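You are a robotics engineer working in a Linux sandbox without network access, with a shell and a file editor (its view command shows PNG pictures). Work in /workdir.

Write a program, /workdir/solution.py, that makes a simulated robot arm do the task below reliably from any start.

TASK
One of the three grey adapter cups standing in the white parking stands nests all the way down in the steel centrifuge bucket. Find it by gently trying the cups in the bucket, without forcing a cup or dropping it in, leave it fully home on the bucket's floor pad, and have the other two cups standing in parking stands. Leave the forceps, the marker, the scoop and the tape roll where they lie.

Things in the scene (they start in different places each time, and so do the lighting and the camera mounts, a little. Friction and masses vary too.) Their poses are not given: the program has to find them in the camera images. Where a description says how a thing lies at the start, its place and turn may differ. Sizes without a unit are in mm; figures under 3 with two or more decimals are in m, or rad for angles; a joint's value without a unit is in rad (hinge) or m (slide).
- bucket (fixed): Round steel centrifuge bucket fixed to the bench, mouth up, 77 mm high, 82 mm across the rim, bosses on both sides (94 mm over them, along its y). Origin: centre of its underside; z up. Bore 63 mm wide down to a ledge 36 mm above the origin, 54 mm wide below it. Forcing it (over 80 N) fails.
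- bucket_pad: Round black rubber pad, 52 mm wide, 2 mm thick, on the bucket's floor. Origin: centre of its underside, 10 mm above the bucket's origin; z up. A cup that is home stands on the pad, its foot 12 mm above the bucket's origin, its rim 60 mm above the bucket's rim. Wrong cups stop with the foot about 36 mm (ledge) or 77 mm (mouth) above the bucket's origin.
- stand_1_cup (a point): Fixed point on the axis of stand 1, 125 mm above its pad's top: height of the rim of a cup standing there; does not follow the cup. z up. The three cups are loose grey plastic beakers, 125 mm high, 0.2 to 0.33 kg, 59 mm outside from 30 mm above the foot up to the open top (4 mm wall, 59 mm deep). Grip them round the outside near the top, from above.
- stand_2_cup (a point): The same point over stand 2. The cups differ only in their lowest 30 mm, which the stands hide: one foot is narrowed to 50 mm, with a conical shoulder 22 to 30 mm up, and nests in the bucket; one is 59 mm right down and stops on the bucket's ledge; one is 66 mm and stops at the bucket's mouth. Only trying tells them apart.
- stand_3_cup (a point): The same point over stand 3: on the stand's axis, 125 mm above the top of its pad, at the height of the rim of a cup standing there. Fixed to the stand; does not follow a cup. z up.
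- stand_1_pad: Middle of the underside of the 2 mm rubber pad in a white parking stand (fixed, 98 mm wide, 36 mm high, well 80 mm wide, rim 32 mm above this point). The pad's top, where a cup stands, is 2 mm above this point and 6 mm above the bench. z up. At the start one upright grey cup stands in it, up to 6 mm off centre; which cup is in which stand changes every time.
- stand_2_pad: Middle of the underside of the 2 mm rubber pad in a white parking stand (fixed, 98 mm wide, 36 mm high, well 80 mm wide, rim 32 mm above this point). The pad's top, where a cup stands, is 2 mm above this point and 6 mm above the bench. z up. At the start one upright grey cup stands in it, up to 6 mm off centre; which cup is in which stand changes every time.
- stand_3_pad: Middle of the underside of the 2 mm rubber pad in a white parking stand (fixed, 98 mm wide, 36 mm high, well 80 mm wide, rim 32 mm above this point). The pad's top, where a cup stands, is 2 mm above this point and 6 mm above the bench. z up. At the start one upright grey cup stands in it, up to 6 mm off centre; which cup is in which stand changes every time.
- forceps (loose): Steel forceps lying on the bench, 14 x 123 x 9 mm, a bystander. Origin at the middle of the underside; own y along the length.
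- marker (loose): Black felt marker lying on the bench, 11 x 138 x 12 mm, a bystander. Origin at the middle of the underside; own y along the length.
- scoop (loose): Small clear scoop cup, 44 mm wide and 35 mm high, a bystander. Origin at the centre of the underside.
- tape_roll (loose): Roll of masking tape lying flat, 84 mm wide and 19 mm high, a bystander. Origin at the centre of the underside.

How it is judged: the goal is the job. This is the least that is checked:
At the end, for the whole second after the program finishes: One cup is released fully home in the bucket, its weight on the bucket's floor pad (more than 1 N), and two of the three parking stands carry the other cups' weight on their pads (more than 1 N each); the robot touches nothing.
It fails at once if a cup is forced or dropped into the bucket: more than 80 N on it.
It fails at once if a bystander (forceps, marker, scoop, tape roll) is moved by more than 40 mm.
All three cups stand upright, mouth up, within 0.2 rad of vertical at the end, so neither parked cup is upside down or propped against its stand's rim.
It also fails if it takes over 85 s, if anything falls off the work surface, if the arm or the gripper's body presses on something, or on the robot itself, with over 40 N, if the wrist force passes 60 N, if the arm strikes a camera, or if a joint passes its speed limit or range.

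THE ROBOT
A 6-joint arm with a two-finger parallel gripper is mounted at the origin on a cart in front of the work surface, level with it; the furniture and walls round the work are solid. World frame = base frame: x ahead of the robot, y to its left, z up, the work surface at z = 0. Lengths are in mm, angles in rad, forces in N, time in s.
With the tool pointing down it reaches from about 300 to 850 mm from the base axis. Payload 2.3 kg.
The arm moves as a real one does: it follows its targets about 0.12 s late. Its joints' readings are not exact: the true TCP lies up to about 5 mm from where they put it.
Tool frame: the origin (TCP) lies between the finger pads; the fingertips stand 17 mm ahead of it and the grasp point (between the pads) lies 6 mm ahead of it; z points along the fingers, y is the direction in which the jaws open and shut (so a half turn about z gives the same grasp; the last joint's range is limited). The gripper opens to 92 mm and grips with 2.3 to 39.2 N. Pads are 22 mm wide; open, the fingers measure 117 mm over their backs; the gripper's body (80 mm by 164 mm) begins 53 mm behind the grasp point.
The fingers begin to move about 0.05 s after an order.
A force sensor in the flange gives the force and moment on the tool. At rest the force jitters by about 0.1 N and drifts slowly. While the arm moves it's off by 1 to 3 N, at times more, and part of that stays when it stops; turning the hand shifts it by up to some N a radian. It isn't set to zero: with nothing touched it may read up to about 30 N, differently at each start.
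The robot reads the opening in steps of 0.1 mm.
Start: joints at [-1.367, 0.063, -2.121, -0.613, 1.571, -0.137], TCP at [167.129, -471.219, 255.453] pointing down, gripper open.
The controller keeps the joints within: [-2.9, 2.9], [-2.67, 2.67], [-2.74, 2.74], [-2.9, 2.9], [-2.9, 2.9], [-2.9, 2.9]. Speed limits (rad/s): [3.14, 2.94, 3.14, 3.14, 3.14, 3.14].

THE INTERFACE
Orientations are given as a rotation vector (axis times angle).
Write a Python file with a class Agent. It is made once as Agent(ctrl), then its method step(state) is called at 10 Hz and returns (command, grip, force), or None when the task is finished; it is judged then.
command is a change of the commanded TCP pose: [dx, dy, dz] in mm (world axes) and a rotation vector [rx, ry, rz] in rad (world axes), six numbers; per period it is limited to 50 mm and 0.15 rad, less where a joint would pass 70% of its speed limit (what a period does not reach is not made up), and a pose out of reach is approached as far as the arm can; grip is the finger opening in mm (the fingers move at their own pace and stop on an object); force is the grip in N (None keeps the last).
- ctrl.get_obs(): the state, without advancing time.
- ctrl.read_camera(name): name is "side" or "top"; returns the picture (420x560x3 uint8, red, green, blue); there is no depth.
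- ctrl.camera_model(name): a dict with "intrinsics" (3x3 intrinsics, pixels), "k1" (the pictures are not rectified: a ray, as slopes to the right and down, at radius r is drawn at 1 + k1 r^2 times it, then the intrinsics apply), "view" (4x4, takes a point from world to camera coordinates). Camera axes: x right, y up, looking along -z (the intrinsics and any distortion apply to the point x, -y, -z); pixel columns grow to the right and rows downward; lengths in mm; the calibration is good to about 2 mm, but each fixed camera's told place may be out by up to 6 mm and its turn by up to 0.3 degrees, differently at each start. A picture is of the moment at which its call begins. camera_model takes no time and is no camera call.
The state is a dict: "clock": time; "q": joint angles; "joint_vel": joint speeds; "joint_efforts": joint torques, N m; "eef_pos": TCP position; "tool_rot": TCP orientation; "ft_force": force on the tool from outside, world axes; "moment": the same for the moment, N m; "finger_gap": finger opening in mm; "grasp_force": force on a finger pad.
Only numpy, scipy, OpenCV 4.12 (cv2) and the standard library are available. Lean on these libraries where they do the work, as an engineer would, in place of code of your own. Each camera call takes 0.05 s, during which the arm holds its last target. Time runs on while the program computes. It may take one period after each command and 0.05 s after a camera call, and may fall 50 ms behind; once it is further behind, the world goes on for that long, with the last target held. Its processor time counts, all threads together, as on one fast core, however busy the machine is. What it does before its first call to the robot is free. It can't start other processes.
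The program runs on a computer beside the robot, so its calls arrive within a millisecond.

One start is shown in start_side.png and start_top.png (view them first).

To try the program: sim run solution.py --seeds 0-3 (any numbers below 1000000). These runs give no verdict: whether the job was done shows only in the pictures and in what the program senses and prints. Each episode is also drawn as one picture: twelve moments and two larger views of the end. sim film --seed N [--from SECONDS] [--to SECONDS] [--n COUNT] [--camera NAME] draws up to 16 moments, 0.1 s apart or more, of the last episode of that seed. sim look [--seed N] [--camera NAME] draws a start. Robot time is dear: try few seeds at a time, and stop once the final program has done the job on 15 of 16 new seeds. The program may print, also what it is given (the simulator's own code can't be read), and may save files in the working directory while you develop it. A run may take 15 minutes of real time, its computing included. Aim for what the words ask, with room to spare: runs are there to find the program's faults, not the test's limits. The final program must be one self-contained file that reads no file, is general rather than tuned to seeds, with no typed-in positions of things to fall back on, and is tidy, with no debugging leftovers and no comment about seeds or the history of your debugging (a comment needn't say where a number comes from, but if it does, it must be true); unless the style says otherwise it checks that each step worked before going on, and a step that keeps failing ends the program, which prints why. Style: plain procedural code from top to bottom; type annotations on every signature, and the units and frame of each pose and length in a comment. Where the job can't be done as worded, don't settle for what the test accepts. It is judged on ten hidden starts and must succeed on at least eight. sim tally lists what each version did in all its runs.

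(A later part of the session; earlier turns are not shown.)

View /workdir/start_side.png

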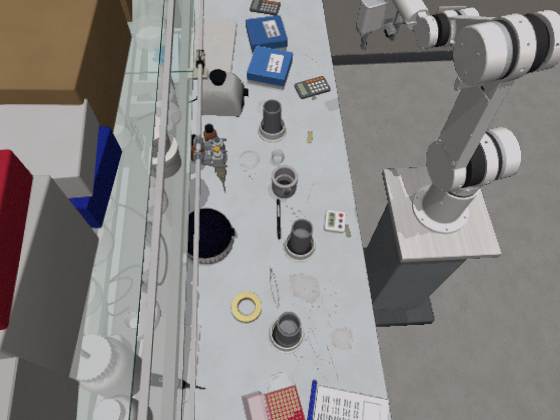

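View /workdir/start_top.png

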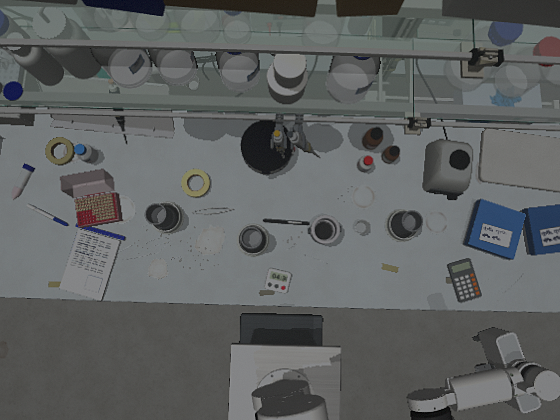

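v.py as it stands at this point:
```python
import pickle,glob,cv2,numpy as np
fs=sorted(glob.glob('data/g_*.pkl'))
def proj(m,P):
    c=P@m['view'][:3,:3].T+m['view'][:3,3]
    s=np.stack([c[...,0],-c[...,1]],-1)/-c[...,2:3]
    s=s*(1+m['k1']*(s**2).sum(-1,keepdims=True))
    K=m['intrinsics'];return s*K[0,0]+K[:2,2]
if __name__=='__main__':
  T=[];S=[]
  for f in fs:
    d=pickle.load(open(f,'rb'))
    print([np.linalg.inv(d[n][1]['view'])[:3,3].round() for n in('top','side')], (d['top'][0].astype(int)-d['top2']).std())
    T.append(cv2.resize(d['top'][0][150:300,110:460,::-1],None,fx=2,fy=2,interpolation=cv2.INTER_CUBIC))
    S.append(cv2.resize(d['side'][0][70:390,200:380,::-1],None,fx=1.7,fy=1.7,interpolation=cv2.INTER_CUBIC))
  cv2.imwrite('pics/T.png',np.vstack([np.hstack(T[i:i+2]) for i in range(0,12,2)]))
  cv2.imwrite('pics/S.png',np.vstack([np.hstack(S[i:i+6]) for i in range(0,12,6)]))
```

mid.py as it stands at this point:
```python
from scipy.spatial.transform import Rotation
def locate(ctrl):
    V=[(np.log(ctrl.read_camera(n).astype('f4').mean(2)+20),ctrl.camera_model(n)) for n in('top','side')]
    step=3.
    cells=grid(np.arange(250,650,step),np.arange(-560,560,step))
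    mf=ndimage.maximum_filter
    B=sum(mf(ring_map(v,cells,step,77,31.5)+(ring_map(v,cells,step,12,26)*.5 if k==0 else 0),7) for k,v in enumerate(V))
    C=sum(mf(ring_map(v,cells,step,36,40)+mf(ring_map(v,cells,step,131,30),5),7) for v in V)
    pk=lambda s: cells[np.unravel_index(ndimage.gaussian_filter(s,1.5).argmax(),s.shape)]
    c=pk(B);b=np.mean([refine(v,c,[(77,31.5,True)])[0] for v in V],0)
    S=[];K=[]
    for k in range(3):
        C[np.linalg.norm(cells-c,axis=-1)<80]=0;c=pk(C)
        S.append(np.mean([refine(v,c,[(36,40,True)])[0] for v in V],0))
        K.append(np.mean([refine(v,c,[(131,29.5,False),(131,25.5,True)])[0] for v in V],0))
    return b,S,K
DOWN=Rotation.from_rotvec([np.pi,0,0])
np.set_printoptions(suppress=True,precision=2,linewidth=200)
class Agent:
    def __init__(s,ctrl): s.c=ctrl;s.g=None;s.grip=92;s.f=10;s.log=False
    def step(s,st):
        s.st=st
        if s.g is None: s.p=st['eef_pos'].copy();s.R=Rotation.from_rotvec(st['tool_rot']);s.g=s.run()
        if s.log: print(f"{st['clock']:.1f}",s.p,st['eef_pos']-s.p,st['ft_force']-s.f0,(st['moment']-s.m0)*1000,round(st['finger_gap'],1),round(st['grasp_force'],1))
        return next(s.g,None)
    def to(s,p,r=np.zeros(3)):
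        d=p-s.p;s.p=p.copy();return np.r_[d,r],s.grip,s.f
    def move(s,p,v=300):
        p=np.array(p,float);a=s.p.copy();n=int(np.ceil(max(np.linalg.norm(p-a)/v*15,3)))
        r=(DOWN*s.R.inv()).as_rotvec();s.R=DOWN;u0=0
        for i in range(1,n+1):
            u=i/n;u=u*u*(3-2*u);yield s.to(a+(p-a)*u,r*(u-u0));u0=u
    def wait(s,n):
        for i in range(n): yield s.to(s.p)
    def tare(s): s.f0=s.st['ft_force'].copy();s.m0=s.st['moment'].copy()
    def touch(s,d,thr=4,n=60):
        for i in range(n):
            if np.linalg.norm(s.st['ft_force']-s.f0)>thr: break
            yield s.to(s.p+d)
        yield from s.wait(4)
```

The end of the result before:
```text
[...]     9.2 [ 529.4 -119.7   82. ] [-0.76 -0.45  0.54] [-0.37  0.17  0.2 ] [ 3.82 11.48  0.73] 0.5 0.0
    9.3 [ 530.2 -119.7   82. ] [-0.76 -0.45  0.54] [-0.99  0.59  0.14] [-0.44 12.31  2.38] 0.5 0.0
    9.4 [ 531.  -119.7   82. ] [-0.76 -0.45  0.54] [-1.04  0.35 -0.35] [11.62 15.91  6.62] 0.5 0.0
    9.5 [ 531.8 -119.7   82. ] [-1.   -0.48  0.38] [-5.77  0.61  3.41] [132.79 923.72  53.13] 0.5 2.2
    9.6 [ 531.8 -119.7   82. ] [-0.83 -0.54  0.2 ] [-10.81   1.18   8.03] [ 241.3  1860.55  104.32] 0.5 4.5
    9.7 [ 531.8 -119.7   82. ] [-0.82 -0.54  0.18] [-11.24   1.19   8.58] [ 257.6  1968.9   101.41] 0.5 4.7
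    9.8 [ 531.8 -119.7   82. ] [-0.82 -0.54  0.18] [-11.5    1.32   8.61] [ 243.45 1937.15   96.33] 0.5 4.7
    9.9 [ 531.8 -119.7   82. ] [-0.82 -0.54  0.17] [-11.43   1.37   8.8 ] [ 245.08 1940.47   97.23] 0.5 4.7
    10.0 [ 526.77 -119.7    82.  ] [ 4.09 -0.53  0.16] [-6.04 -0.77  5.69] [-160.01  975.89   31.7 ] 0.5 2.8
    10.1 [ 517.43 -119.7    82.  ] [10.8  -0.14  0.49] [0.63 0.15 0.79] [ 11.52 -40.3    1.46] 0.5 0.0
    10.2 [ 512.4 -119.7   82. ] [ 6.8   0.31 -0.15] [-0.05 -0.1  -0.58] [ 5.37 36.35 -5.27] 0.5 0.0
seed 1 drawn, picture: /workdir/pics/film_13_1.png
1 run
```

```bash
cd /workdir; cat head.py mid.py > e2.py; cat >> e2.py <<'E'
    def run(s):
        b,S,K=locate(s.c);print(b,S,K)
        s.grip=0
        yield from s.move([380,-300,260]);yield from s.move([*b,200])
        yield from s.move([*b,110]);yield from s.wait(3);s.tare()
        yield from s.move([*b,82],40);yield from s.wait(4);s.tare()
        s.grip=60;s.f=2.3;print('open')
        yield from s.wait(6);s.log=True
        c=b+[2,-3]
        for d in [(0,-9),(0,0),(9,0),(-9,0),(0,0)]:
            a=s.p.copy();e=np.r_[c+d,82];n=int(np.linalg.norm(e-a)/1.2)
            for i in range(n): yield s.to(a+(e-a)*(i+1)/n)
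            yield from s.wait(3)
        s.grip=0;yield from s.wait(4);s.log=False
        yield from s.move([*b,200])
E
sim run e2.py --seeds 1; sim film --seed 1 --from 4 --to 8 --n 4
```

```text
seed 1: ran (14.12 s, 0.12 s of it while the program computed)
  peaks (forces smoothed over 0.04 s; joint_speed as a share of its limit): {'wrist_N': 30.12, 'joint_speed': 0.31}
  printed:
    [ 512.4 -119.7] [array([ 526.95, -358.1 ]), array([492.43,  68.1 ]), array([443.6 , 312.18])] [array([ 526.95, -358.35]), array([490.2,  66. ]), array([443.6 , 314.65])]
    open
    5.8 [ 512.6 -120.9   82. ] [-0.08  0.43  0.71] [-1.48 -4.92 -1.69] [-888.69  243.97   39.65] 33.4 2.0
    5.9 [ 512.8 -122.1   82. ] [-0.31  1.37  0.64] [-0.61 -4.1  -0.54] [-830.94  -15.1     8.8 ] 33.9 2.0
    6.0 [ 513.  -123.3   82. ] [-0.44  1.37  0.59] [-2.3  -4.55  0.5 ] [-811.42  321.35   39.63] 36.4 2.1
    6.1 [ 513.2 -124.5   82. ] [-0.48  1.1   0.52] [-4.78 -4.14  2.18] [-773.79  860.23  116.01] 39.4 2.8
    6.2 [ 513.4 -125.7   82. ] [-0.61  1.02  0.47] [-5.82 -3.85  2.86] [-745.62  984.37  132.14] 42.0 3.0
    6.3 [ 513.6 -126.9   82. ] [-0.64  1.65  0.29] [-5.73  1.19  2.83] [ 87.64 919.16  27.14] 42.7 3.0
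    6.4 [ 513.8 -128.1   82. ] [-0.62  2.62  0.09] [-6.75  5.49  4.55] [ 729.   1121.33 -139.42] 42.5 3.3
    6.5 [ 514.  -129.3   82. ] [-0.73  2.99 -0.04] [-7.1   4.66  4.88] [ 698.9  1301.32 -143.11] 40.7 3.6
    6.6 [ 514.2 -130.5   82. ] [-0.84  3.05 -0.13] [-7.3   5.36  5.07] [ 706.11 1373.52 -140.26] 38.4 3.7
    6.7 [ 514.4 -131.7   82. ] [-0.95  3.08 -0.23] [-7.93  4.83  5.21] [ 731.08 1446.68 -139.81] 36.0 3.8
    6.8 [ 514.4 -131.7   82. ] [-0.85  2.05 -0.32] [-8.25  5.29  4.99] [ 724.86 1502.73 -138.42] 33.8 3.8
    6.9 [ 514.4 -131.7   82. ] [-0.82  1.74 -0.35] [-8.03  5.45  4.9 ] [ 728.06 1522.97 -137.73] 33.2 3.8
    7.0 [ 514.4 -131.7   82. ] [-0.83  1.73 -0.35] [-8.26  5.48  5.03] [ 728.42 1513.38 -132.71] 33.2 3.8
    7.1 [ 514.4  -130.41   82.  ] [-0.83  0.44 -0.35] [-7.95  5.37  5.16] [ 732.19 1520.8  -141.01] 33.2 3.8
    7.2 [ 514.4  -129.13   82.  ] [-0.79 -0.69 -0.35] [-8.23  4.87  4.97] [ 719.04 1554.91 -143.71] 33.4 3.9
    7.3 [ 514.4  -127.84   82.  ] [-0.66 -1.09 -0.41] [-10.52   4.54   5.16] [ 725.67 1888.13 -200.25] 35.1 4.3
    7.4 [ 514.4  -126.56   82.  ] [-0.57 -1.1  -0.56] [-8.24  4.24  4.99] [ 708.22 1387.56 -156.86] 37.6 3.7
    7.5 [ 514.4  -125.27   82.  ] [-0.48 -1.06 -0.69] [-7.79  4.43  5.09] [ 707.14 1276.37 -146.09] 40.1 3.6
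    7.6 [ 514.4  -123.99   82.  ] [-0.46 -1.3  -0.71] [-3.74 -0.56  1.06] [-166.79  676.96 -176.93] 42.0 3.0
    7.7 [ 514.4 -122.7   82. ] [-0.38 -2.42 -0.54] [-0.89 -4.68 -3.31] [-879.16  265.76  -15.72] 41.8 2.3
    7.8 [ 514.4 -122.7   82. ] [-0.42 -1.57 -0.44] [-0.39 -4.56 -4.16] [-961.8   129.11  -41.1 ] 40.1 2.2
    7.9 [ 514.4 -122.7   82. ] [-0.44 -0.98 -0.25] [-0.91 -5.24 -5.19] [-968.1   229.64  -35.64] 38.9 2.2
    8.0 [ 514.4 -122.7   82. ] [-0.43 -0.75 -0.09] [-1.28 -5.14 -5.41] [-982.25  339.61  -17.9 ] 38.6 2.3
    8.1 [ 515.69 -122.7    82.  ] [-1.68 -0.57 -0.05] [-1.72 -5.32 -5.15] [-989.55  505.66    0.25] 38.2 2.5
    8.2 [ 516.97 -122.7    82.  ] [-2.79 -0.28 -0.04] [-6.89 -5.07 -3.89] [-948.85 1353.27  133.13] 37.6 3.3
    8.3 [ 518.26 -122.7    82.  ] [-3.2  -0.3   0.07] [-8.81 -5.04 -1.45] [-888.65 1683.18  179.89] 37.1 3.6
    8.4 [ 519.54 -122.7    82.  ] [-3.01 -0.42  0.27] [-9.65 -5.07 -1.43] [-880.19 1717.04  186.67] 36.2 3.7
    8.5 [ 520.83 -122.7    82.  ] [-2.9  -0.47  0.35] [-9.69 -4.56 -1.01] [-865.84 1725.4   181.9 ] 35.4 3.7
    8.6 [ 522.11 -122.7    82.  ] [-3.06 -0.56  0.28] [-14.12  -4.63   2.65] [-779.23 2554.75  305.6 ] 34.6 5.5
    8.7 [ 523.4 -122.7   82. ] [-3.74 -0.72  0.  ] [-21.06  -4.58   7.37] [-659.09 3785.95  461.17] 34.5 8.2
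    8.8 [ 523.4 -122.7   82. ] [-3.31 -0.88 -0.27] [-26.72  -4.71  11.34] [-570.35 4772.35  597.81] 34.3 10.3
    8.9 [ 523.4 -122.7   82. ] [-3.23 -0.93 -0.34] [-27.7   -4.54  12.48] [-545.52 4906.09  613.82] 34.3 10.7
    9.0 [ 523.4 -122.7   82. ] [-3.23 -0.92 -0.34] [-27.37  -4.5   12.53] [-550.35 4897.87  619.13] 34.3 10.7
    9.1 [ 522.2 -122.7   82. ] [-2.03 -0.92 -0.34] [-27.72  -4.36  12.49] [-535.69 4903.94  623.03] 34.3 10.7
    9.2 [ 521.  -122.7   82. ] [-0.92 -0.85 -0.32] [-22.17  -4.32  11.03] [-577.61 3984.23  500.05] 34.2 9.2
    9.3 [ 519.8 -122.7   82. ] [ 0.02 -0.42 -0.14] [-11.15  -4.03   1.38] [-818.36 1935.89  210.38] 33.3 5.3
    9.4 [ 518.6 -122.7   82. ] [0.91 0.02 0.11] [-2.97 -4.38 -4.78] [-943.52  481.14   10.57] 32.6 2.5
    9.5 [ 517.4 -122.7   82. ] [1.78 0.28 0.61] [-0.58 -4.57 -3.75] [-919.54   93.86  -41.62] 32.6 2.0
    9.6 [ 516.2 -122.7   82. ] [2.34 0.19 1.19] [ 1.52 -4.54 -2.21] [-902.36 -253.16  -81.  ] 33.4 1.9
    9.7 [ 515.  -122.7   82. ] [ 2.52 -0.15  1.54] [ 2.34 -4.51 -1.04] [-874.59 -351.36 -100.49] 34.8 1.8
    9.8 [ 513.8 -122.7   82. ] [ 2.41 -0.38  1.56] [ 1.75 -4.55 -0.43] [-865.91 -377.48 -113.57] 36.2 1.8
    9.9 [ 512.6 -122.7   82. ] [ 2.36 -0.45  1.52] [ 1.51 -4.54 -0.81] [-860.96 -362.75 -114.55] 37.2 1.8
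    10.0 [ 511.4 -122.7   82. ] [ 2.36 -0.45  1.51] [ 1.91 -4.78 -1.05] [-858.09 -364.57 -116.24] 38.1 1.8
    10.1 [ 510.2 -122.7   82. ] [ 2.39 -0.44  1.53] [ 3.54 -4.75 -0.85] [-866.42 -601.22 -131.62] 38.9 2.3
    10.2 [ 509.  -122.7   82. ] [ 2.95 -0.33  1.86] [ 8.94 -4.95 -4.69] [ -953.49 -1564.42  -202.01] 38.7 3.7
    10.3 [ 507.8 -122.7   82. ] [ 3.53 -0.38  2.25] [ 9.98 -4.93 -3.62] [ -925.37 -1791.78  -227.54] 38.3 4.0
    10.4 [ 506.6 -122.7   82. ] [ 3.93 -0.44  2.62] [10.87 -4.58 -2.86] [ -927.36 -1959.38  -260.85] 37.7 4.2
    10.5 [ 505.4 -122.7   82. ] [ 4.23 -0.49  2.93] [11.32 -4.29 -2.42] [ -896.7  -2071.31  -248.89] 37.1 4.3
    10.6 [ 505.4 -122.7   82. ] [ 3.38 -0.51  3.15] [12.27 -4.53 -2.53] [ -885.96 -2146.4   -263.83] 36.4 4.5
    10.7 [ 505.4 -122.7   82. ] [ 3.13 -0.52  3.22] [12.05 -4.62 -2.81] [ -888.04 -2148.    -269.31] 36.1 4.4
    10.8 [ 505.4 -122.7   82. ] [ 3.13 -0.53  3.22] [11.87 -4.49 -2.82] [ -906.06 -2147.13  -260.99] 36.1 4.4
    10.9 [ 506.69 -122.7    82.  ] [ 1.85 -0.52  3.22] [12.03 -4.61 -2.64] [ -891.96 -2142.98  -263.9 ] 36.1 4.4
    11.0 [ 507.97 -122.7    82.  ] [ 0.71 -0.62  3.2 ] [ 8.25 -4.24 -2.23] [ -881.22 -1378.55  -159.37] 36.4 3.6
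    11.1 [ 509.26 -122.7    82.  ] [-0.17 -1.01  2.89] [ 0.95 -4.41  2.5 ] [-759.52   21.92   28.72] 37.2 2.2
    11.2 [ 510.54 -122.7    82.  ] [-0.98 -1.24  2.2 ] [-0.47 -5.08  2.3 ] [-767.77  130.19   39.43] 38.1 2.1
    11.3 [ 511.83 -122.7    82.  ] [-1.39 -1.08  1.31] [-0.64 -4.77  1.42] [-794.15  203.69   54.25] 38.3 2.0
    11.4 [ 513.11 -122.7    82.  ] [-1.58 -0.77  0.63] [-0.75 -4.8   0.6 ] [-810.69  225.6    54.87] 38.7 1.9
    11.5 [ 514.4 -122.7   82. ] [-1.76 -0.57  0.25] [-3.55 -5.04  1.29] [-791.85  709.04  100.9 ] 39.0 2.5
    11.6 [ 514.4 -122.7   82. ] [-1.17 -0.57 -0.12] [-7.44 -4.94  2.98] [-740.17 1366.48  154.29] 38.9 3.5
    11.7 [ 514.4 -122.7   82. ] [-1.04 -0.55 -0.22] [-7.42 -5.04  3.35] [-743.45 1339.25  152.97] 38.7 3.5
    11.8 [ 514.4 -122.7   82. ] [-1.05 -0.54 -0.23] [-7.28 -5.14  3.25] [-738.83 1327.05  140.45] 38.7 3.5
    11.9 [ 514.4 -122.7   82. ] [-1.05 -0.54 -0.23] [-7.36 -5.04  3.43] [-734.43 1329.96  139.52] 38.7 3.5
    12.0 [ 514.4 -122.7   82. ] [-1.05 -0.54 -0.23] [-7.26 -5.14  3.28] [-734.78 1328.03  149.69] 38.7 3.5
    12.1 [ 514.4 -122.7   82. ] [-0.5   0.47 -0.15] [ 0.11 -0.48 -1.1 ] [ 6.93 14.03 -4.35] 32.1 0.0
    12.2 [ 514.4 -122.7   82. ] [-0.02  0.55  0.13] [-0.25 -0.2  -0.63] [-5.93 10.09 -4.63] 19.8 0.0
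seed 1 drawn, picture: /workdir/pics/film_14_1.png
1 run
picture: /workdir/pics/part_0_1.png
```

```bash
cd /workdir; cat > solution.py <<'E'
"""Find the adapter cup that nests in the centrifuge bucket and leave it there.

1. Find the bucket, the stands and the cups in both cameras.
2. Feel for the bucket's axis with the fingers: the cameras alone are too coarse.
3. Lower one cup after another into the bucket under force control. The height at
   which it stops tells which cup it is. Wrong cups go back to their stands.

Lengths are in mm, forces in N, angles in rad, times in s. Positions are in the world
(robot base) frame, z up from the bench; "xy" is a position in plan, in that frame.
Every motion is a generator that yields one robot command per control period.
"""
from collections.abc import Generator
from dataclasses import dataclass, field
from typing import Any

import cv2
import numpy as np
from scipy import ndimage
from scipy.spatial.transform import Rotation

Command = tuple[np.ndarray, float, float]  # TCP step (mm, rad; world), opening (mm), grip (N)
View = tuple[np.ndarray, dict]  # log-brightness picture, camera model
Ring = tuple[float, float]  # level circle: height (mm, world z), radius (mm)

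# Heights above the bench (mm, world z).
MOUTH_Z = 77.0
LEDGE_Z = 36.0
HOME_Z = 12.0
STAND_RIM_Z = 36.0
STAND_PAD_Z = 6.0
CUP_RIM_Z = 131.0

# Widths (mm).
CUP_WIDTH = 59.0
OPEN_GAP = 92.0

# Circles seen in the pictures.
BORE: Ring = (MOUTH_Z, 31.5)
BUCKET_PAD: Ring = (HOME_Z, 26.0)
WELL: Ring = (STAND_RIM_Z, 40.0)
CUP_OUTSIDE: Ring = (CUP_RIM_Z, 29.5)
CUP_INSIDE: Ring = (CUP_RIM_Z, 25.5)

# The part of the bench that is searched, and the search's cell size (mm, world).
SEARCH_X = (250.0, 650.0)
SEARCH_Y = (-560.0, 560.0)
CELL = 3.0

# Tool down, jaws along world y: the hand's narrow side faces the shelf behind the work.
TOOL_DOWN = Rotation.from_rotvec([np.pi, 0.0, 0.0])
FINGERTIP = 17.0  # mm from the TCP down to the fingertips
GRASP_Z = CUP_RIM_Z - 13.0  # TCP height when gripping a parked cup (mm, world z)
CUP_FOOT = GRASP_Z - STAND_PAD_Z  # mm from the TCP down to a held cup's foot
CARRY_Z = CUP_RIM_Z + 20.0 + CUP_FOOT  # TCP height that clears the other cups (mm, world z)
MIN_RADIUS = 340.0  # mm from the base axis to the TCP while travelling

PERIOD = 0.1  # s
MAX_SPEED = 450.0  # mm/s
MAX_ACCELERATION = 1500.0  # mm/s^2
SLIDE_STEP = 2.2  # mm per period where a contact is possible
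CREEP_STEP = 0.7  # mm per period where a contact is expected
HEIGHT_MARGIN = 4.0  # mm by which an expected contact may come early or late

GRIP_FORCE = 30.0  # N
FEELER_FORCE = 2.3  # N, fingers spreading in the bore
TOUCH_FORCE = 2.5  # N, counts as a contact
PRESS_FORCE = 6.0  # N, held on whatever stops a descent
CRASH_FORCE = 25.0  # N, ends a move that should be free

LAST_TRY_AT = 66.0  # s; a try begun later might not end in time


class StepFailed(Exception):
    """A step did not work; the message says why."""


@dataclass
class Arm:
    """The latest robot state and the orders that stand."""

    state: dict
    target: np.ndarray  # commanded TCP position (mm, world)
    force_zero: np.ndarray  # force reading with nothing touched (N, world)
    opening: float = OPEN_GAP  # mm
    grip: float = GRIP_FORCE  # N


# ------------------------------------------------------------------------ vision


def project(model: dict, points: np.ndarray) -> np.ndarray:
    """Pixels (column, row) of points (..., 3; mm, world)."""
    view, intrinsics = np.asarray(model["view"]), np.asarray(model["intrinsics"])
    local = points @ view[:3, :3].T + view[:3, 3]  # mm, camera frame
    slopes = local[..., :2] * [1.0, -1.0] / -local[..., 2:]
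    slopes = slopes * (1.0 + model["k1"] * np.sum(slopes**2, axis=-1, keepdims=True))
    return slopes @ intrinsics[:2, :2].T + intrinsics[:2, 2]


def grid(xs: np.ndarray, ys: np.ndarray) -> np.ndarray:
    """All pairs of xs and ys, shaped (len(xs), len(ys), 2)."""
    return np.stack(np.meshgrid(xs, ys, indexing="ij"), axis=-1)


def brightness(view: View, xy: np.ndarray, z: float) -> np.ndarray:
    """Log brightness at the points xy (rows, columns, 2) at height z (mm, world)."""
    picture, model = view
    points = np.concatenate([xy, np.full_like(xy[..., :1], z)], axis=-1)
    pixels = project(model, points).astype(np.float32)
    return cv2.remap(picture, pixels, None, cv2.INTER_CUBIC, borderMode=cv2.BORDER_REPLICATE)


def ring_map(view: View, cells: np.ndarray, ring: Ring) -> np.ndarray:
    """For each cell (xy, mm, world), how well a dark-inside ring fits there: -1 to 1."""
    z, radius = ring
    gx, gy = np.gradient(brightness(view, cells, z), CELL)
    strength = np.sqrt(gx**2 + gy**2 + 0.01**2)
    span = np.arange(-16, 17) * CELL
    offsets = grid(span, span)  # mm from the ring's centre, world axes
    distance = np.linalg.norm(offsets, axis=-1, keepdims=True) + 1e-6
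    weight = np.exp(-0.5 * ((distance - radius) / 1.5) ** 2)
    kernel = weight / weight.sum() * offsets / distance
    return (cv2.filter2D(gx / strength, -1, kernel[..., 0])
            + cv2.filter2D(gy / strength, -1, kernel[..., 1]))


def edge_contrast(view: View, centres: np.ndarray, ring: Ring) -> np.ndarray:
    """Outward rise in brightness all round the ring, for each centre (xy, mm, world)."""
    z, radius = ring
    angles = np.linspace(0.0, 2.0 * np.pi, 48, endpoint=False)
    outward = np.column_stack([np.cos(angles), np.sin(angles)])
    inner = brightness(view, centres[:, None] + (radius - 1.5) * outward, z)
    outer = brightness(view, centres[:, None] + (radius + 1.5) * outward, z)
    return np.tanh((outer - inner) / 0.3)


def fit_ring(view: View, guess: np.ndarray, reach: float, ring: Ring,
             outline: Ring | None = None) -> np.ndarray:
    """Centre of a dark-inside ring within reach (mm) of guess (both xy, mm, world).

    outline is a further edge about the same axis, whose background may be dark or light.
    """
    centre = guess
    for span in (np.arange(-reach, reach + 0.1, 1.25), np.linspace(-1.5, 1.5, 13)):
        centres = centre + grid(span, span).reshape(-1, 2)
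        score = edge_contrast(view, centres, ring).mean(axis=1)
        if outline is not None:
            score += np.abs(edge_contrast(view, centres, outline)).mean(axis=1)
        centre = centres[np.argmax(score)]
    return centre


def best_cell(score: np.ndarray, cells: np.ndarray, least: float, what: str) -> np.ndarray:
    """The cell (xy, mm, world) in the middle of the score's highest peak."""
    smooth = ndimage.gaussian_filter(score, 1.5)
    index = np.unravel_index(np.argmax(smooth), smooth.shape)
    if smooth[index] < least:
        raise StepFailed(f"cannot see {what} (best match {smooth[index]:.2f})")
    return cells[index]


def survey(ctrl: Any) -> tuple[np.ndarray, np.ndarray, np.ndarray]:
    """Axes of the bucket (2,), the stands (3, 2) and their cups (3, 2): xy, mm, world."""
    views = [(np.log(ctrl.read_camera(name).astype(np.float32).mean(axis=2) + 20.0),
              ctrl.camera_model(name)) for name in ("top", "side")]
    cells = grid(np.arange(*SEARCH_X, CELL), np.arange(*SEARCH_Y, CELL))

    # The maximum filters allow for a cup off centre and for the cameras' disagreement.
    bucket_score = 0.5 * ndimage.maximum_filter(ring_map(views[0], cells, BUCKET_PAD), 7)
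    stand_score = np.zeros_like(bucket_score)
    for view in views:
        bucket_score += ndimage.maximum_filter(ring_map(view, cells, BORE), 7)
        cup_score = ndimage.maximum_filter(ring_map(view, cells, CUP_OUTSIDE), 5)
        stand_score += ndimage.maximum_filter(ring_map(view, cells, WELL) + cup_score, 7)

    found = best_cell(bucket_score, cells, 1.3, "the bucket")
    buckets = [fit_ring(view, found, 20.0, BORE) for view in views]
    bucket = np.mean(buckets, axis=0)
    stands, cups = [], []
    for _ in range(3):
        stand_score[np.linalg.norm(cells - found, axis=-1) < 80.0] = 0.0
        found = best_cell(stand_score, cells, 1.5, "three stands with cups")
        wells = [fit_ring(view, found + seen - bucket, 15.0, WELL)
                 for view, seen in zip(views, buckets)]
        rims = [fit_ring(view, well, 7.5, CUP_INSIDE, CUP_OUTSIDE)
                for view, well in zip(views, wells)]
        stands.append(np.mean(wells, axis=0))
        cups.append(np.mean(rims, axis=0))
    return bucket, np.array(stands), np.array(cups)


# ------------------------------------------------------------------------ motion


def order(arm: Arm, position: np.ndarray, turn: np.ndarray | None = None) -> Command:
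    """The command that sends the TCP to position (mm, world) and turns it (rad, world)."""
    step = np.r_[position - arm.target, np.zeros(3) if turn is None else turn]
    arm.target = np.array(position, dtype=float)
    return step, arm.opening, arm.grip


def contact_force(arm: Arm) -> np.ndarray:
    """Force on the tool since the sensor was last zeroed (N, world)."""
    return arm.state["ft_force"] - arm.force_zero


def settle(arm: Arm) -> Generator[Command, None, None]:
    """Wait for the arm to stand still, touching nothing; then zero the force sensor."""
    for _ in range(10):
        before = arm.state["eef_pos"]  # mm, world
        yield order(arm, arm.target)
        moved = np.linalg.norm(arm.state["eef_pos"] - before)
        if moved < 0.3 and np.abs(arm.state["joint_vel"]).max() < 0.01:
            break
    arm.target = np.array(arm.state["eef_pos"])
    arm.force_zero = np.array(arm.state["ft_force"])


def move(arm: Arm, xy: np.ndarray, z: float, level: bool = False) -> Generator[Command, None, None]:
    """Move the TCP smoothly to (xy, z; mm, world); with level, turn it to TOOL_DOWN too."""
    start, goal = arm.target, np.r_[xy, z]
    distance = np.linalg.norm(goal - start)
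    turn = np.zeros(3)  # rad, world
    if level:
        turn = (TOOL_DOWN * Rotation.from_rotvec(arm.state["tool_rot"]).inv()).as_rotvec()
    duration = max(1.875 * distance / MAX_SPEED, np.sqrt(5.77 * distance / MAX_ACCELERATION),
                   1.4 * np.linalg.norm(turn), 2.0 * PERIOD)
    time = np.linspace(0.0, 1.0, int(np.ceil(duration / PERIOD)) + 1)
    progress = 10.0 * time**3 - 15.0 * time**4 + 6.0 * time**5  # minimum jerk
    nearest = min(MIN_RADIUS, np.linalg.norm(goal[:2]), np.linalg.norm(start[:2]))
    for done, share in zip(progress[1:], np.diff(progress)):
        position = start + done * (goal - start)
        position[:2] *= max(1.0, nearest / np.linalg.norm(position[:2]))
        yield order(arm, position, share * turn)
        if np.linalg.norm(contact_force(arm)) > CRASH_FORCE:
            raise StepFailed(f"ran into something at {arm.state['eef_pos'].round()}")


def rise(arm: Arm, z: float) -> Generator[Command, None, None]:
    """Move the TCP straight up to z (mm, world)."""
    yield from move(arm, arm.target[:2], z)


def set_fingers(arm: Arm, opening: float, grip: float) -> Generator[Command, None, float]:
    """Order an opening (mm) and a grip (N); return the gap (mm) at which the fingers stop."""
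    arm.opening, arm.grip = opening, grip
    yield order(arm, arm.target)
    for _ in range(20):
        before = arm.state["finger_gap"]
        yield order(arm, arm.target)
        gap = arm.state["finger_gap"]
        if abs(gap - before) < 0.25 or abs(gap - opening) < 1.5:
            return gap
    raise StepFailed("the fingers do not come to rest")


def lower(arm: Arm, xy: np.ndarray, length: float, stops: tuple[float, ...],
          end: float) -> Generator[Command, None, float]:
    """Lower a tip, length (mm) below the TCP, at xy until it is stopped or reaches height end.

    It creeps past the heights in stops and gives way to forces from the side.
    Returns the height of the tip. xy and all heights are in mm, world.
    """
    position = np.r_[xy, arm.target[2]]
    pressed = 0  # periods in a row spent pressing without headway
    for _ in range(120):
        force = contact_force(arm)
        sideways = np.linalg.norm(force[:2])
        give = np.clip(0.12 * (sideways - 1.5), 0.0, 0.6)  # mm
        position[:2] += give * force[:2] / max(sideways, 1e-6)
        tip = position[2] - length
        if force[2] > TOUCH_FORCE:
            position[2] += np.clip(0.025 * (force[2] - PRESS_FORCE), -0.1, 0.5)
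            pressed = pressed + 1 if give < 0.2 else 0
        else:
            free = min([tip - z - HEIGHT_MARGIN for z in stops if tip > z - HEIGHT_MARGIN],
                       default=SLIDE_STEP)
            position[2] -= np.clip(free, CREEP_STEP, SLIDE_STEP)
            pressed = 0
        if pressed >= 3 or tip <= end:
            return arm.state["eef_pos"][2] - length
        yield order(arm, position)
    raise StepFailed("a descent neither ended nor came to rest")


# ------------------------------------------------------------------------ feeling for the bucket


def spread_to_wall(arm: Arm) -> Generator[Command, None, tuple[float, float, float]]:
    """Spread the fingers softly until one meets the bore, and draw them in again.

    Returns the wall's side (+1 or -1 along y), the TCP's y (mm, world) and the gap (mm).
    """
    yield from settle(arm)
    gap = yield from set_fingers(arm, 60.0, FEELER_FORCE)
    if gap > 55.0:
        raise StepFailed("the fingers are not inside the bucket")
    result = -np.sign(contact_force(arm)[1]), arm.state["eef_pos"][1], gap
    yield from set_fingers(arm, min(20.0, max(gap - 6.0, 0.0)), FEELER_FORCE)
    return result


def touch_wall(arm: Arm, side: float) -> Generator[Command, None, float]:
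    """Creep along x (side +1 or -1) to the bore; return the TCP's x there (mm, world)."""
    for _ in range(50):
        yield order(arm, arm.target + [side * CREEP_STEP, 0.0, 0.0])
        if -side * contact_force(arm)[0] > TOUCH_FORCE:
            return arm.state["eef_pos"][0]
    raise StepFailed("felt no wall in the bucket")


def feel_bucket(arm: Arm, seen: np.ndarray) -> Generator[Command, None, np.ndarray]:
    """The bucket's axis by the arm's own readings, given the seen one (xy, mm, world)."""
    depth = MOUTH_Z - 13.0  # fingertip height while feeling (mm, world z)
    widest_gap = 44.0  # mm; about as far as the fingers can spread in the bore
    arm.opening = 0.0
    yield from move(arm, seen, CARRY_Z - 60.0, level=True)
    yield from move(arm, seen, MOUTH_Z + 8.0 + FINGERTIP)
    yield from settle(arm)
    tip = yield from lower(arm, seen, FINGERTIP, (), depth)
    if tip > depth + 5.0:
        raise StepFailed("the fingers did not go into the bucket")
    z = arm.target[2]

    # y: one finger against the wall on either side.
    walls = {}  # side -> y of that finger's pad (mm, world)
    for _ in range(4):
        side, y, gap = yield from spread_to_wall(arm)
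        walls[side] = y + side * gap / 2.0
        if len(walls) == 2:
            break
        yield from move(arm, np.array([seen[0], y - side * ((widest_gap - gap) / 2.0 + 2.5)]), z)
    else:
        raise StepFailed("felt only one side of the bucket")
    y = (walls[1.0] + walls[-1.0]) / 2.0

    # x: the fingers' edges against the wall in front and behind.
    yield from move(arm, np.array([seen[0], y]), z)
    yield from set_fingers(arm, 26.0, GRIP_FORCE)
    yield from settle(arm)
    front = yield from touch_wall(arm, 1.0)
    yield from move(arm, np.array([front - 18.0, y]), z)
    back = yield from touch_wall(arm, -1.0)
    axis = np.array([(front + back) / 2.0, y])
    print("DBG", walls, front - back, axis - seen)
    yield from move(arm, axis, z)
    yield from rise(arm, CUP_RIM_Z + 30.0 + FINGERTIP)
    return axis


# ------------------------------------------------------------------------ handling the cups


def pick(arm: Arm, cup: np.ndarray) -> Generator[Command, None, None]:
    """Grip the parked cup whose axis is at cup (xy, mm, world) and lift it clear."""
    arm.opening = OPEN_GAP
    yield from move(arm, cup, CUP_RIM_Z + 30.0 + FINGERTIP)
    yield from settle(arm)
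    yield from move(arm, cup, GRASP_Z)
    yield from set_fingers(arm, 40.0, 8.0)
    yield from set_fingers(arm, 40.0, GRIP_FORCE)
    check_held(arm)
    yield from rise(arm, CARRY_Z)
    check_held(arm)


def check_held(arm: Arm) -> None:
    """Fail unless the fingers are closed on a cup."""
    if abs(arm.state["finger_gap"] - CUP_WIDTH) > 4.0:
        raise StepFailed(f"no cup in the fingers (gap {arm.state['finger_gap']:.1f} mm)")


def seat(arm: Arm, axis: np.ndarray, stops: tuple[float, ...],
         shifts: dict[float, list[tuple[float, float]]]) -> Generator[Command, None, float]:
    """Carry the held cup to axis (xy, mm, world) and lower it as far as it will go.

    stops are the heights at which its foot may stop, from the top down (mm, world z).
    An edge may catch a cup that fits, so at a stop it is tried again at each of that
    stop's shifts (mm, world axes). Returns the stop on which the cup is left pressed.
    """
    yield from move(arm, axis, CARRY_Z)
    yield from move(arm, axis, stops[0] + HEIGHT_MARGIN + 2.0 + CUP_FOOT)
    yield from settle(arm)
    check_held(arm)
    xy, untried = axis, {}
    while True:
        foot = yield from lower(arm, xy, CUP_FOOT, stops, stops[-1] - 2.0 * HEIGHT_MARGIN)
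        stop = min(stops, key=lambda z: abs(z - foot))
        print("DBG", round(arm.state["clock"], 1), "foot", round(foot, 1), arm.target[:2] - axis, contact_force(arm))
        if abs(foot - stop) > 1.5 * HEIGHT_MARGIN:
            raise StepFailed(f"the cup's foot is at an unexpected height, {foot:.0f} mm")
        if stop not in untried:
            untried[stop] = [arm.target[:2] + shift for shift in shifts.get(stop, [])]
        if not untried[stop]:
            return stop
        xy = untried[stop].pop(0)
        yield from rise(arm, foot + CUP_FOOT + 1.5)
        yield from move(arm, xy, arm.target[2])


def release(arm: Arm) -> Generator[Command, None, None]:
    """Let go of the cup and draw the fingers up clear of it."""
    gap = yield from set_fingers(arm, OPEN_GAP, GRIP_FORCE)
    if gap < OPEN_GAP - 5.0:
        raise StepFailed(f"the fingers did not open (gap {gap:.1f} mm)")
    yield from rise(arm, CUP_RIM_Z + 30.0 + FINGERTIP)


def do_task(ctrl: Any, arm: Arm) -> Generator[Command, None, None]:
    """Try the cups in the bucket, nearest first, until one goes home."""
    seen, stands, cups = survey(ctrl)  # xy, mm, world
    bucket = yield from feel_bucket(arm, seen)
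    stands, cups = stands + bucket - seen, cups + bucket - seen

    # The jaws centre a cup in y, so in the bucket only its x is in doubt.
    bucket_shifts = {MOUTH_Z: [(3.0, 0.0), (-3.0, 0.0)], LEDGE_Z: [(1.5, 0.0), (-1.5, 0.0)]}
    stand_shifts = {STAND_RIM_Z: [(0.0, 6.0), (0.0, -6.0), (6.0, 0.0), (-6.0, 0.0)]}
    nearest_first = list(np.argsort(np.linalg.norm(cups - bucket, axis=1)))
    for index in 2 * nearest_first:
        if arm.state["clock"] > LAST_TRY_AT:
            break
        yield from pick(arm, cups[index])
        stop = yield from seat(arm, bucket, (MOUTH_Z, LEDGE_Z, HOME_Z), bucket_shifts)
        if stop == HOME_Z:
            yield from release(arm)
            yield from settle(arm)
            print(f"The cup from {stands[index].round()} is home.")
            return
        print(f"The cup from {stands[index].round()} stops at {stop:.0f} mm.")
        yield from rise(arm, CARRY_Z)
        stop = yield from seat(arm, stands[index], (STAND_RIM_Z, STAND_PAD_Z), stand_shifts)
        if stop != STAND_PAD_Z:
            raise StepFailed("the cup does not go back into its stand")
        cups[index] = arm.target[:2]
        yield from release(arm)
    raise StepFailed("no cup went home in the time allowed")


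class Agent:
    """Runs do_task, one command per control period."""

    def __init__(self, ctrl: Any) -> None:
        state = ctrl.get_obs()
        self.arm = Arm(state, np.array(state["eef_pos"]), np.array(state["ft_force"]))
        self.task = do_task(ctrl, self.arm)

    def step(self, state: dict) -> Command | None:
        self.arm.state = state
        try:
            return next(self.task, None)
        except StepFailed as failure:
            print(f"Stopped: {failure}.")
            return None
E
sed -i 's/from dataclasses import dataclass, field/from dataclasses import dataclass/' solution.py
cat > mk.sh <<'E'
cp solution.py dbg.py; cat >> dbg.py <<'X'
np.set_printoptions(suppress=True,precision=2,linewidth=200)
import time as _t
_step=Agent.step
def _s(self,st):
    if not hasattr(self,'f'): self.f=open('/workdir/data/log_%d.txt'%_t.time_ns(),'w')
    r=_step(self,st);g=self.task;n=[]
    while g is not None and g.gi_frame is not None: n.append(g.gi_code.co_name);g=g.gi_yieldfrom
    print(f"{st['clock']:.1f}",'/'.join(n[1:]),st['eef_pos'],self.arm.target-st['eef_pos'],contact_force(self.arm),round(st['finger_gap'],1),(st['moment']*1000).round(),file=self.f,flush=True)
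    return r
Agent.step=_s
X
E
sh mk.sh
cat > t2.py <<'E'
from v import fs,pickle
import solution as S,numpy as np
np.set_printoptions(suppress=True,precision=1,linewidth=200)
o=S.best_cell
def bc(s,c,l,w):
    print(round(float(S.ndimage.gaussian_filter(s,1.5).max()),2),end=' ');return o(s,c,l,w)
S.best_cell=bc
class C:
    def read_camera(s,n):return d[n][0]
    def camera_model(s,n):return d[n][1]
for f in fs:
    d=pickle.load(open(f,'rb'));b,s,c=S.survey(C());print(b,s.ravel(),(c-s).ravel())
E
python3 t2.py; sim run dbg.py --seeds 0-1
```

```text
2.23 2.41 2.32 2.25 [321.1 314.2] [ 492.4 -361.1  415.5 -115.9  537.4    4.8] [ 0.8  4.5  1.6  3.2 -1.6 -3.1]
2.26 2.46 2.42 1.95 [ 512.8 -119.8] [ 526.8 -358.   492.6   68.2  443.6  312.2] [ 0.1 -0.5 -2.2 -2.1 -0.2  2.8]
2.28 2.24 2.17 2.16 [441.1 357.5] [ 512.1   -1.5  410.6  222.6  491.2 -333.8] [-1.2  0.6 -0.9 -3.5  2.8  3. ]
2.12 2.34 2.13 2.1 [ 532. -393.] [ 543.  -158.6  530.8   97.   364.2  342. ] [ 1.6 -2.2  1.8  0.4 -2.4  1.2]
2.14 2.27 2.27 2.19 [ 540.4 -325.8] [513.4 139.4 496.  -73.2 487.2 362.6] [ 2.1 -1.9  2.  -0.4  3.9 -0.9]
2.35 2.33 2.25 2.03 [ 457.6 -209.1] [ 551.9  110.4  475.6 -435.1  472.   249. ] [ 0.4 -2.8 -3.8 -4.6  3.4 -1.4]
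2.25 2.28 2.19 2.07 [ 549.9 -295.5] [532.  401.1 504.9 -62.8 481.8 185.2] [ 3.5  3.8 -4.9 -0.6  2.4  1.8]
2.29 2.51 2.31 2.14 [568.2  83.1] [ 562.4 -171.8  488.5 -383.   540.4  323.2] [ 0.6 -2.2 -3.   1.8  2.2  0.8]
2.19 2.21 2.21 2.17 [451.1 322.4] [ 449.    74.8  555.5 -122.6  575.4 -334.4] [-2.8 -1.4 -1.2  3.9  3.5 -2.2]
2.29 2.2 2.16 2.12 [552.6 -48.8] [ 470.5 -249.8  454.6  406.9  418.8  151.2] [ 5.1  2.1 -1.9  0.2  1.5  2.4]
2.13 2.52 2.06 2.01 [ 457.5 -395.2] [ 446.8 -153.5  495.2   71.6  483.2  316. ] [ 0.9  0.5 -2.9  3.4 -2.1  2.4]
2.13 2.34 2.33 2.15 [441.5 177. ] [ 360.  -232.1  347.5  411.4  476.8 -298.5] [ 2.4  1.1  0.4 -0.9 -2.8  2.2]
seed 0: ran (28.22 s, 0.12 s of it while the program computed)
  peaks (forces smoothed over 0.04 s; joint_speed as a share of its limit): {'wrist_N': 9.54, 'joint_speed': 0.47}
  printed:
    DBG {np.float64(1.0): np.float64(327.82758339305605), np.float64(-1.0): np.float64(285.8807499516319)} 25.55825573882356 [ 0.12 -7.4 ]
    DBG 25.6 foot 14.9 [ 2.44 -0.89] [-0.43 -1.58  9.57]
    The cup from [537.  -3.] is home.
seed 1: ran (41.92 s, 0.12 s of it while the program computed)
  peaks (forces smoothed over 0.04 s; joint_speed as a share of its limit): {'wrist_N': 10.35, 'joint_speed': 0.39}
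  printed:
    DBG {np.float64(1.0): np.float64(-104.32027576396757), np.float64(-1.0): np.float64(-146.61149290015567)} 25.572303006401796 [-0.08 -5.59]
    DBG 20.2 foot 38.8 [-0.03  0.01] [-1.66  0.77  7.88]
    DBG 21.0 foot 38.9 [1.46 0.01] [-1.61 -0.08  8.14]
    DBG 21.9 foot 38.8 [-1.45  0.09] [-1.43  2.07 11.48]
    The cup from [492.  63.] stops at 36 mm.
    DBG 27.2 foot 9.3 [0. 0.] [-0.87 -0.03 12.05]
    DBG 39.3 foot 14.7 [-0.02  0.05] [-0.6   1.82  6.27]
    The cup from [ 527. -364.] is home.
seed 0 drawn, picture: /workdir/pics/film_16_0.png
seed 1 drawn, picture: /workdir/pics/film_16_1.png
2 run
```

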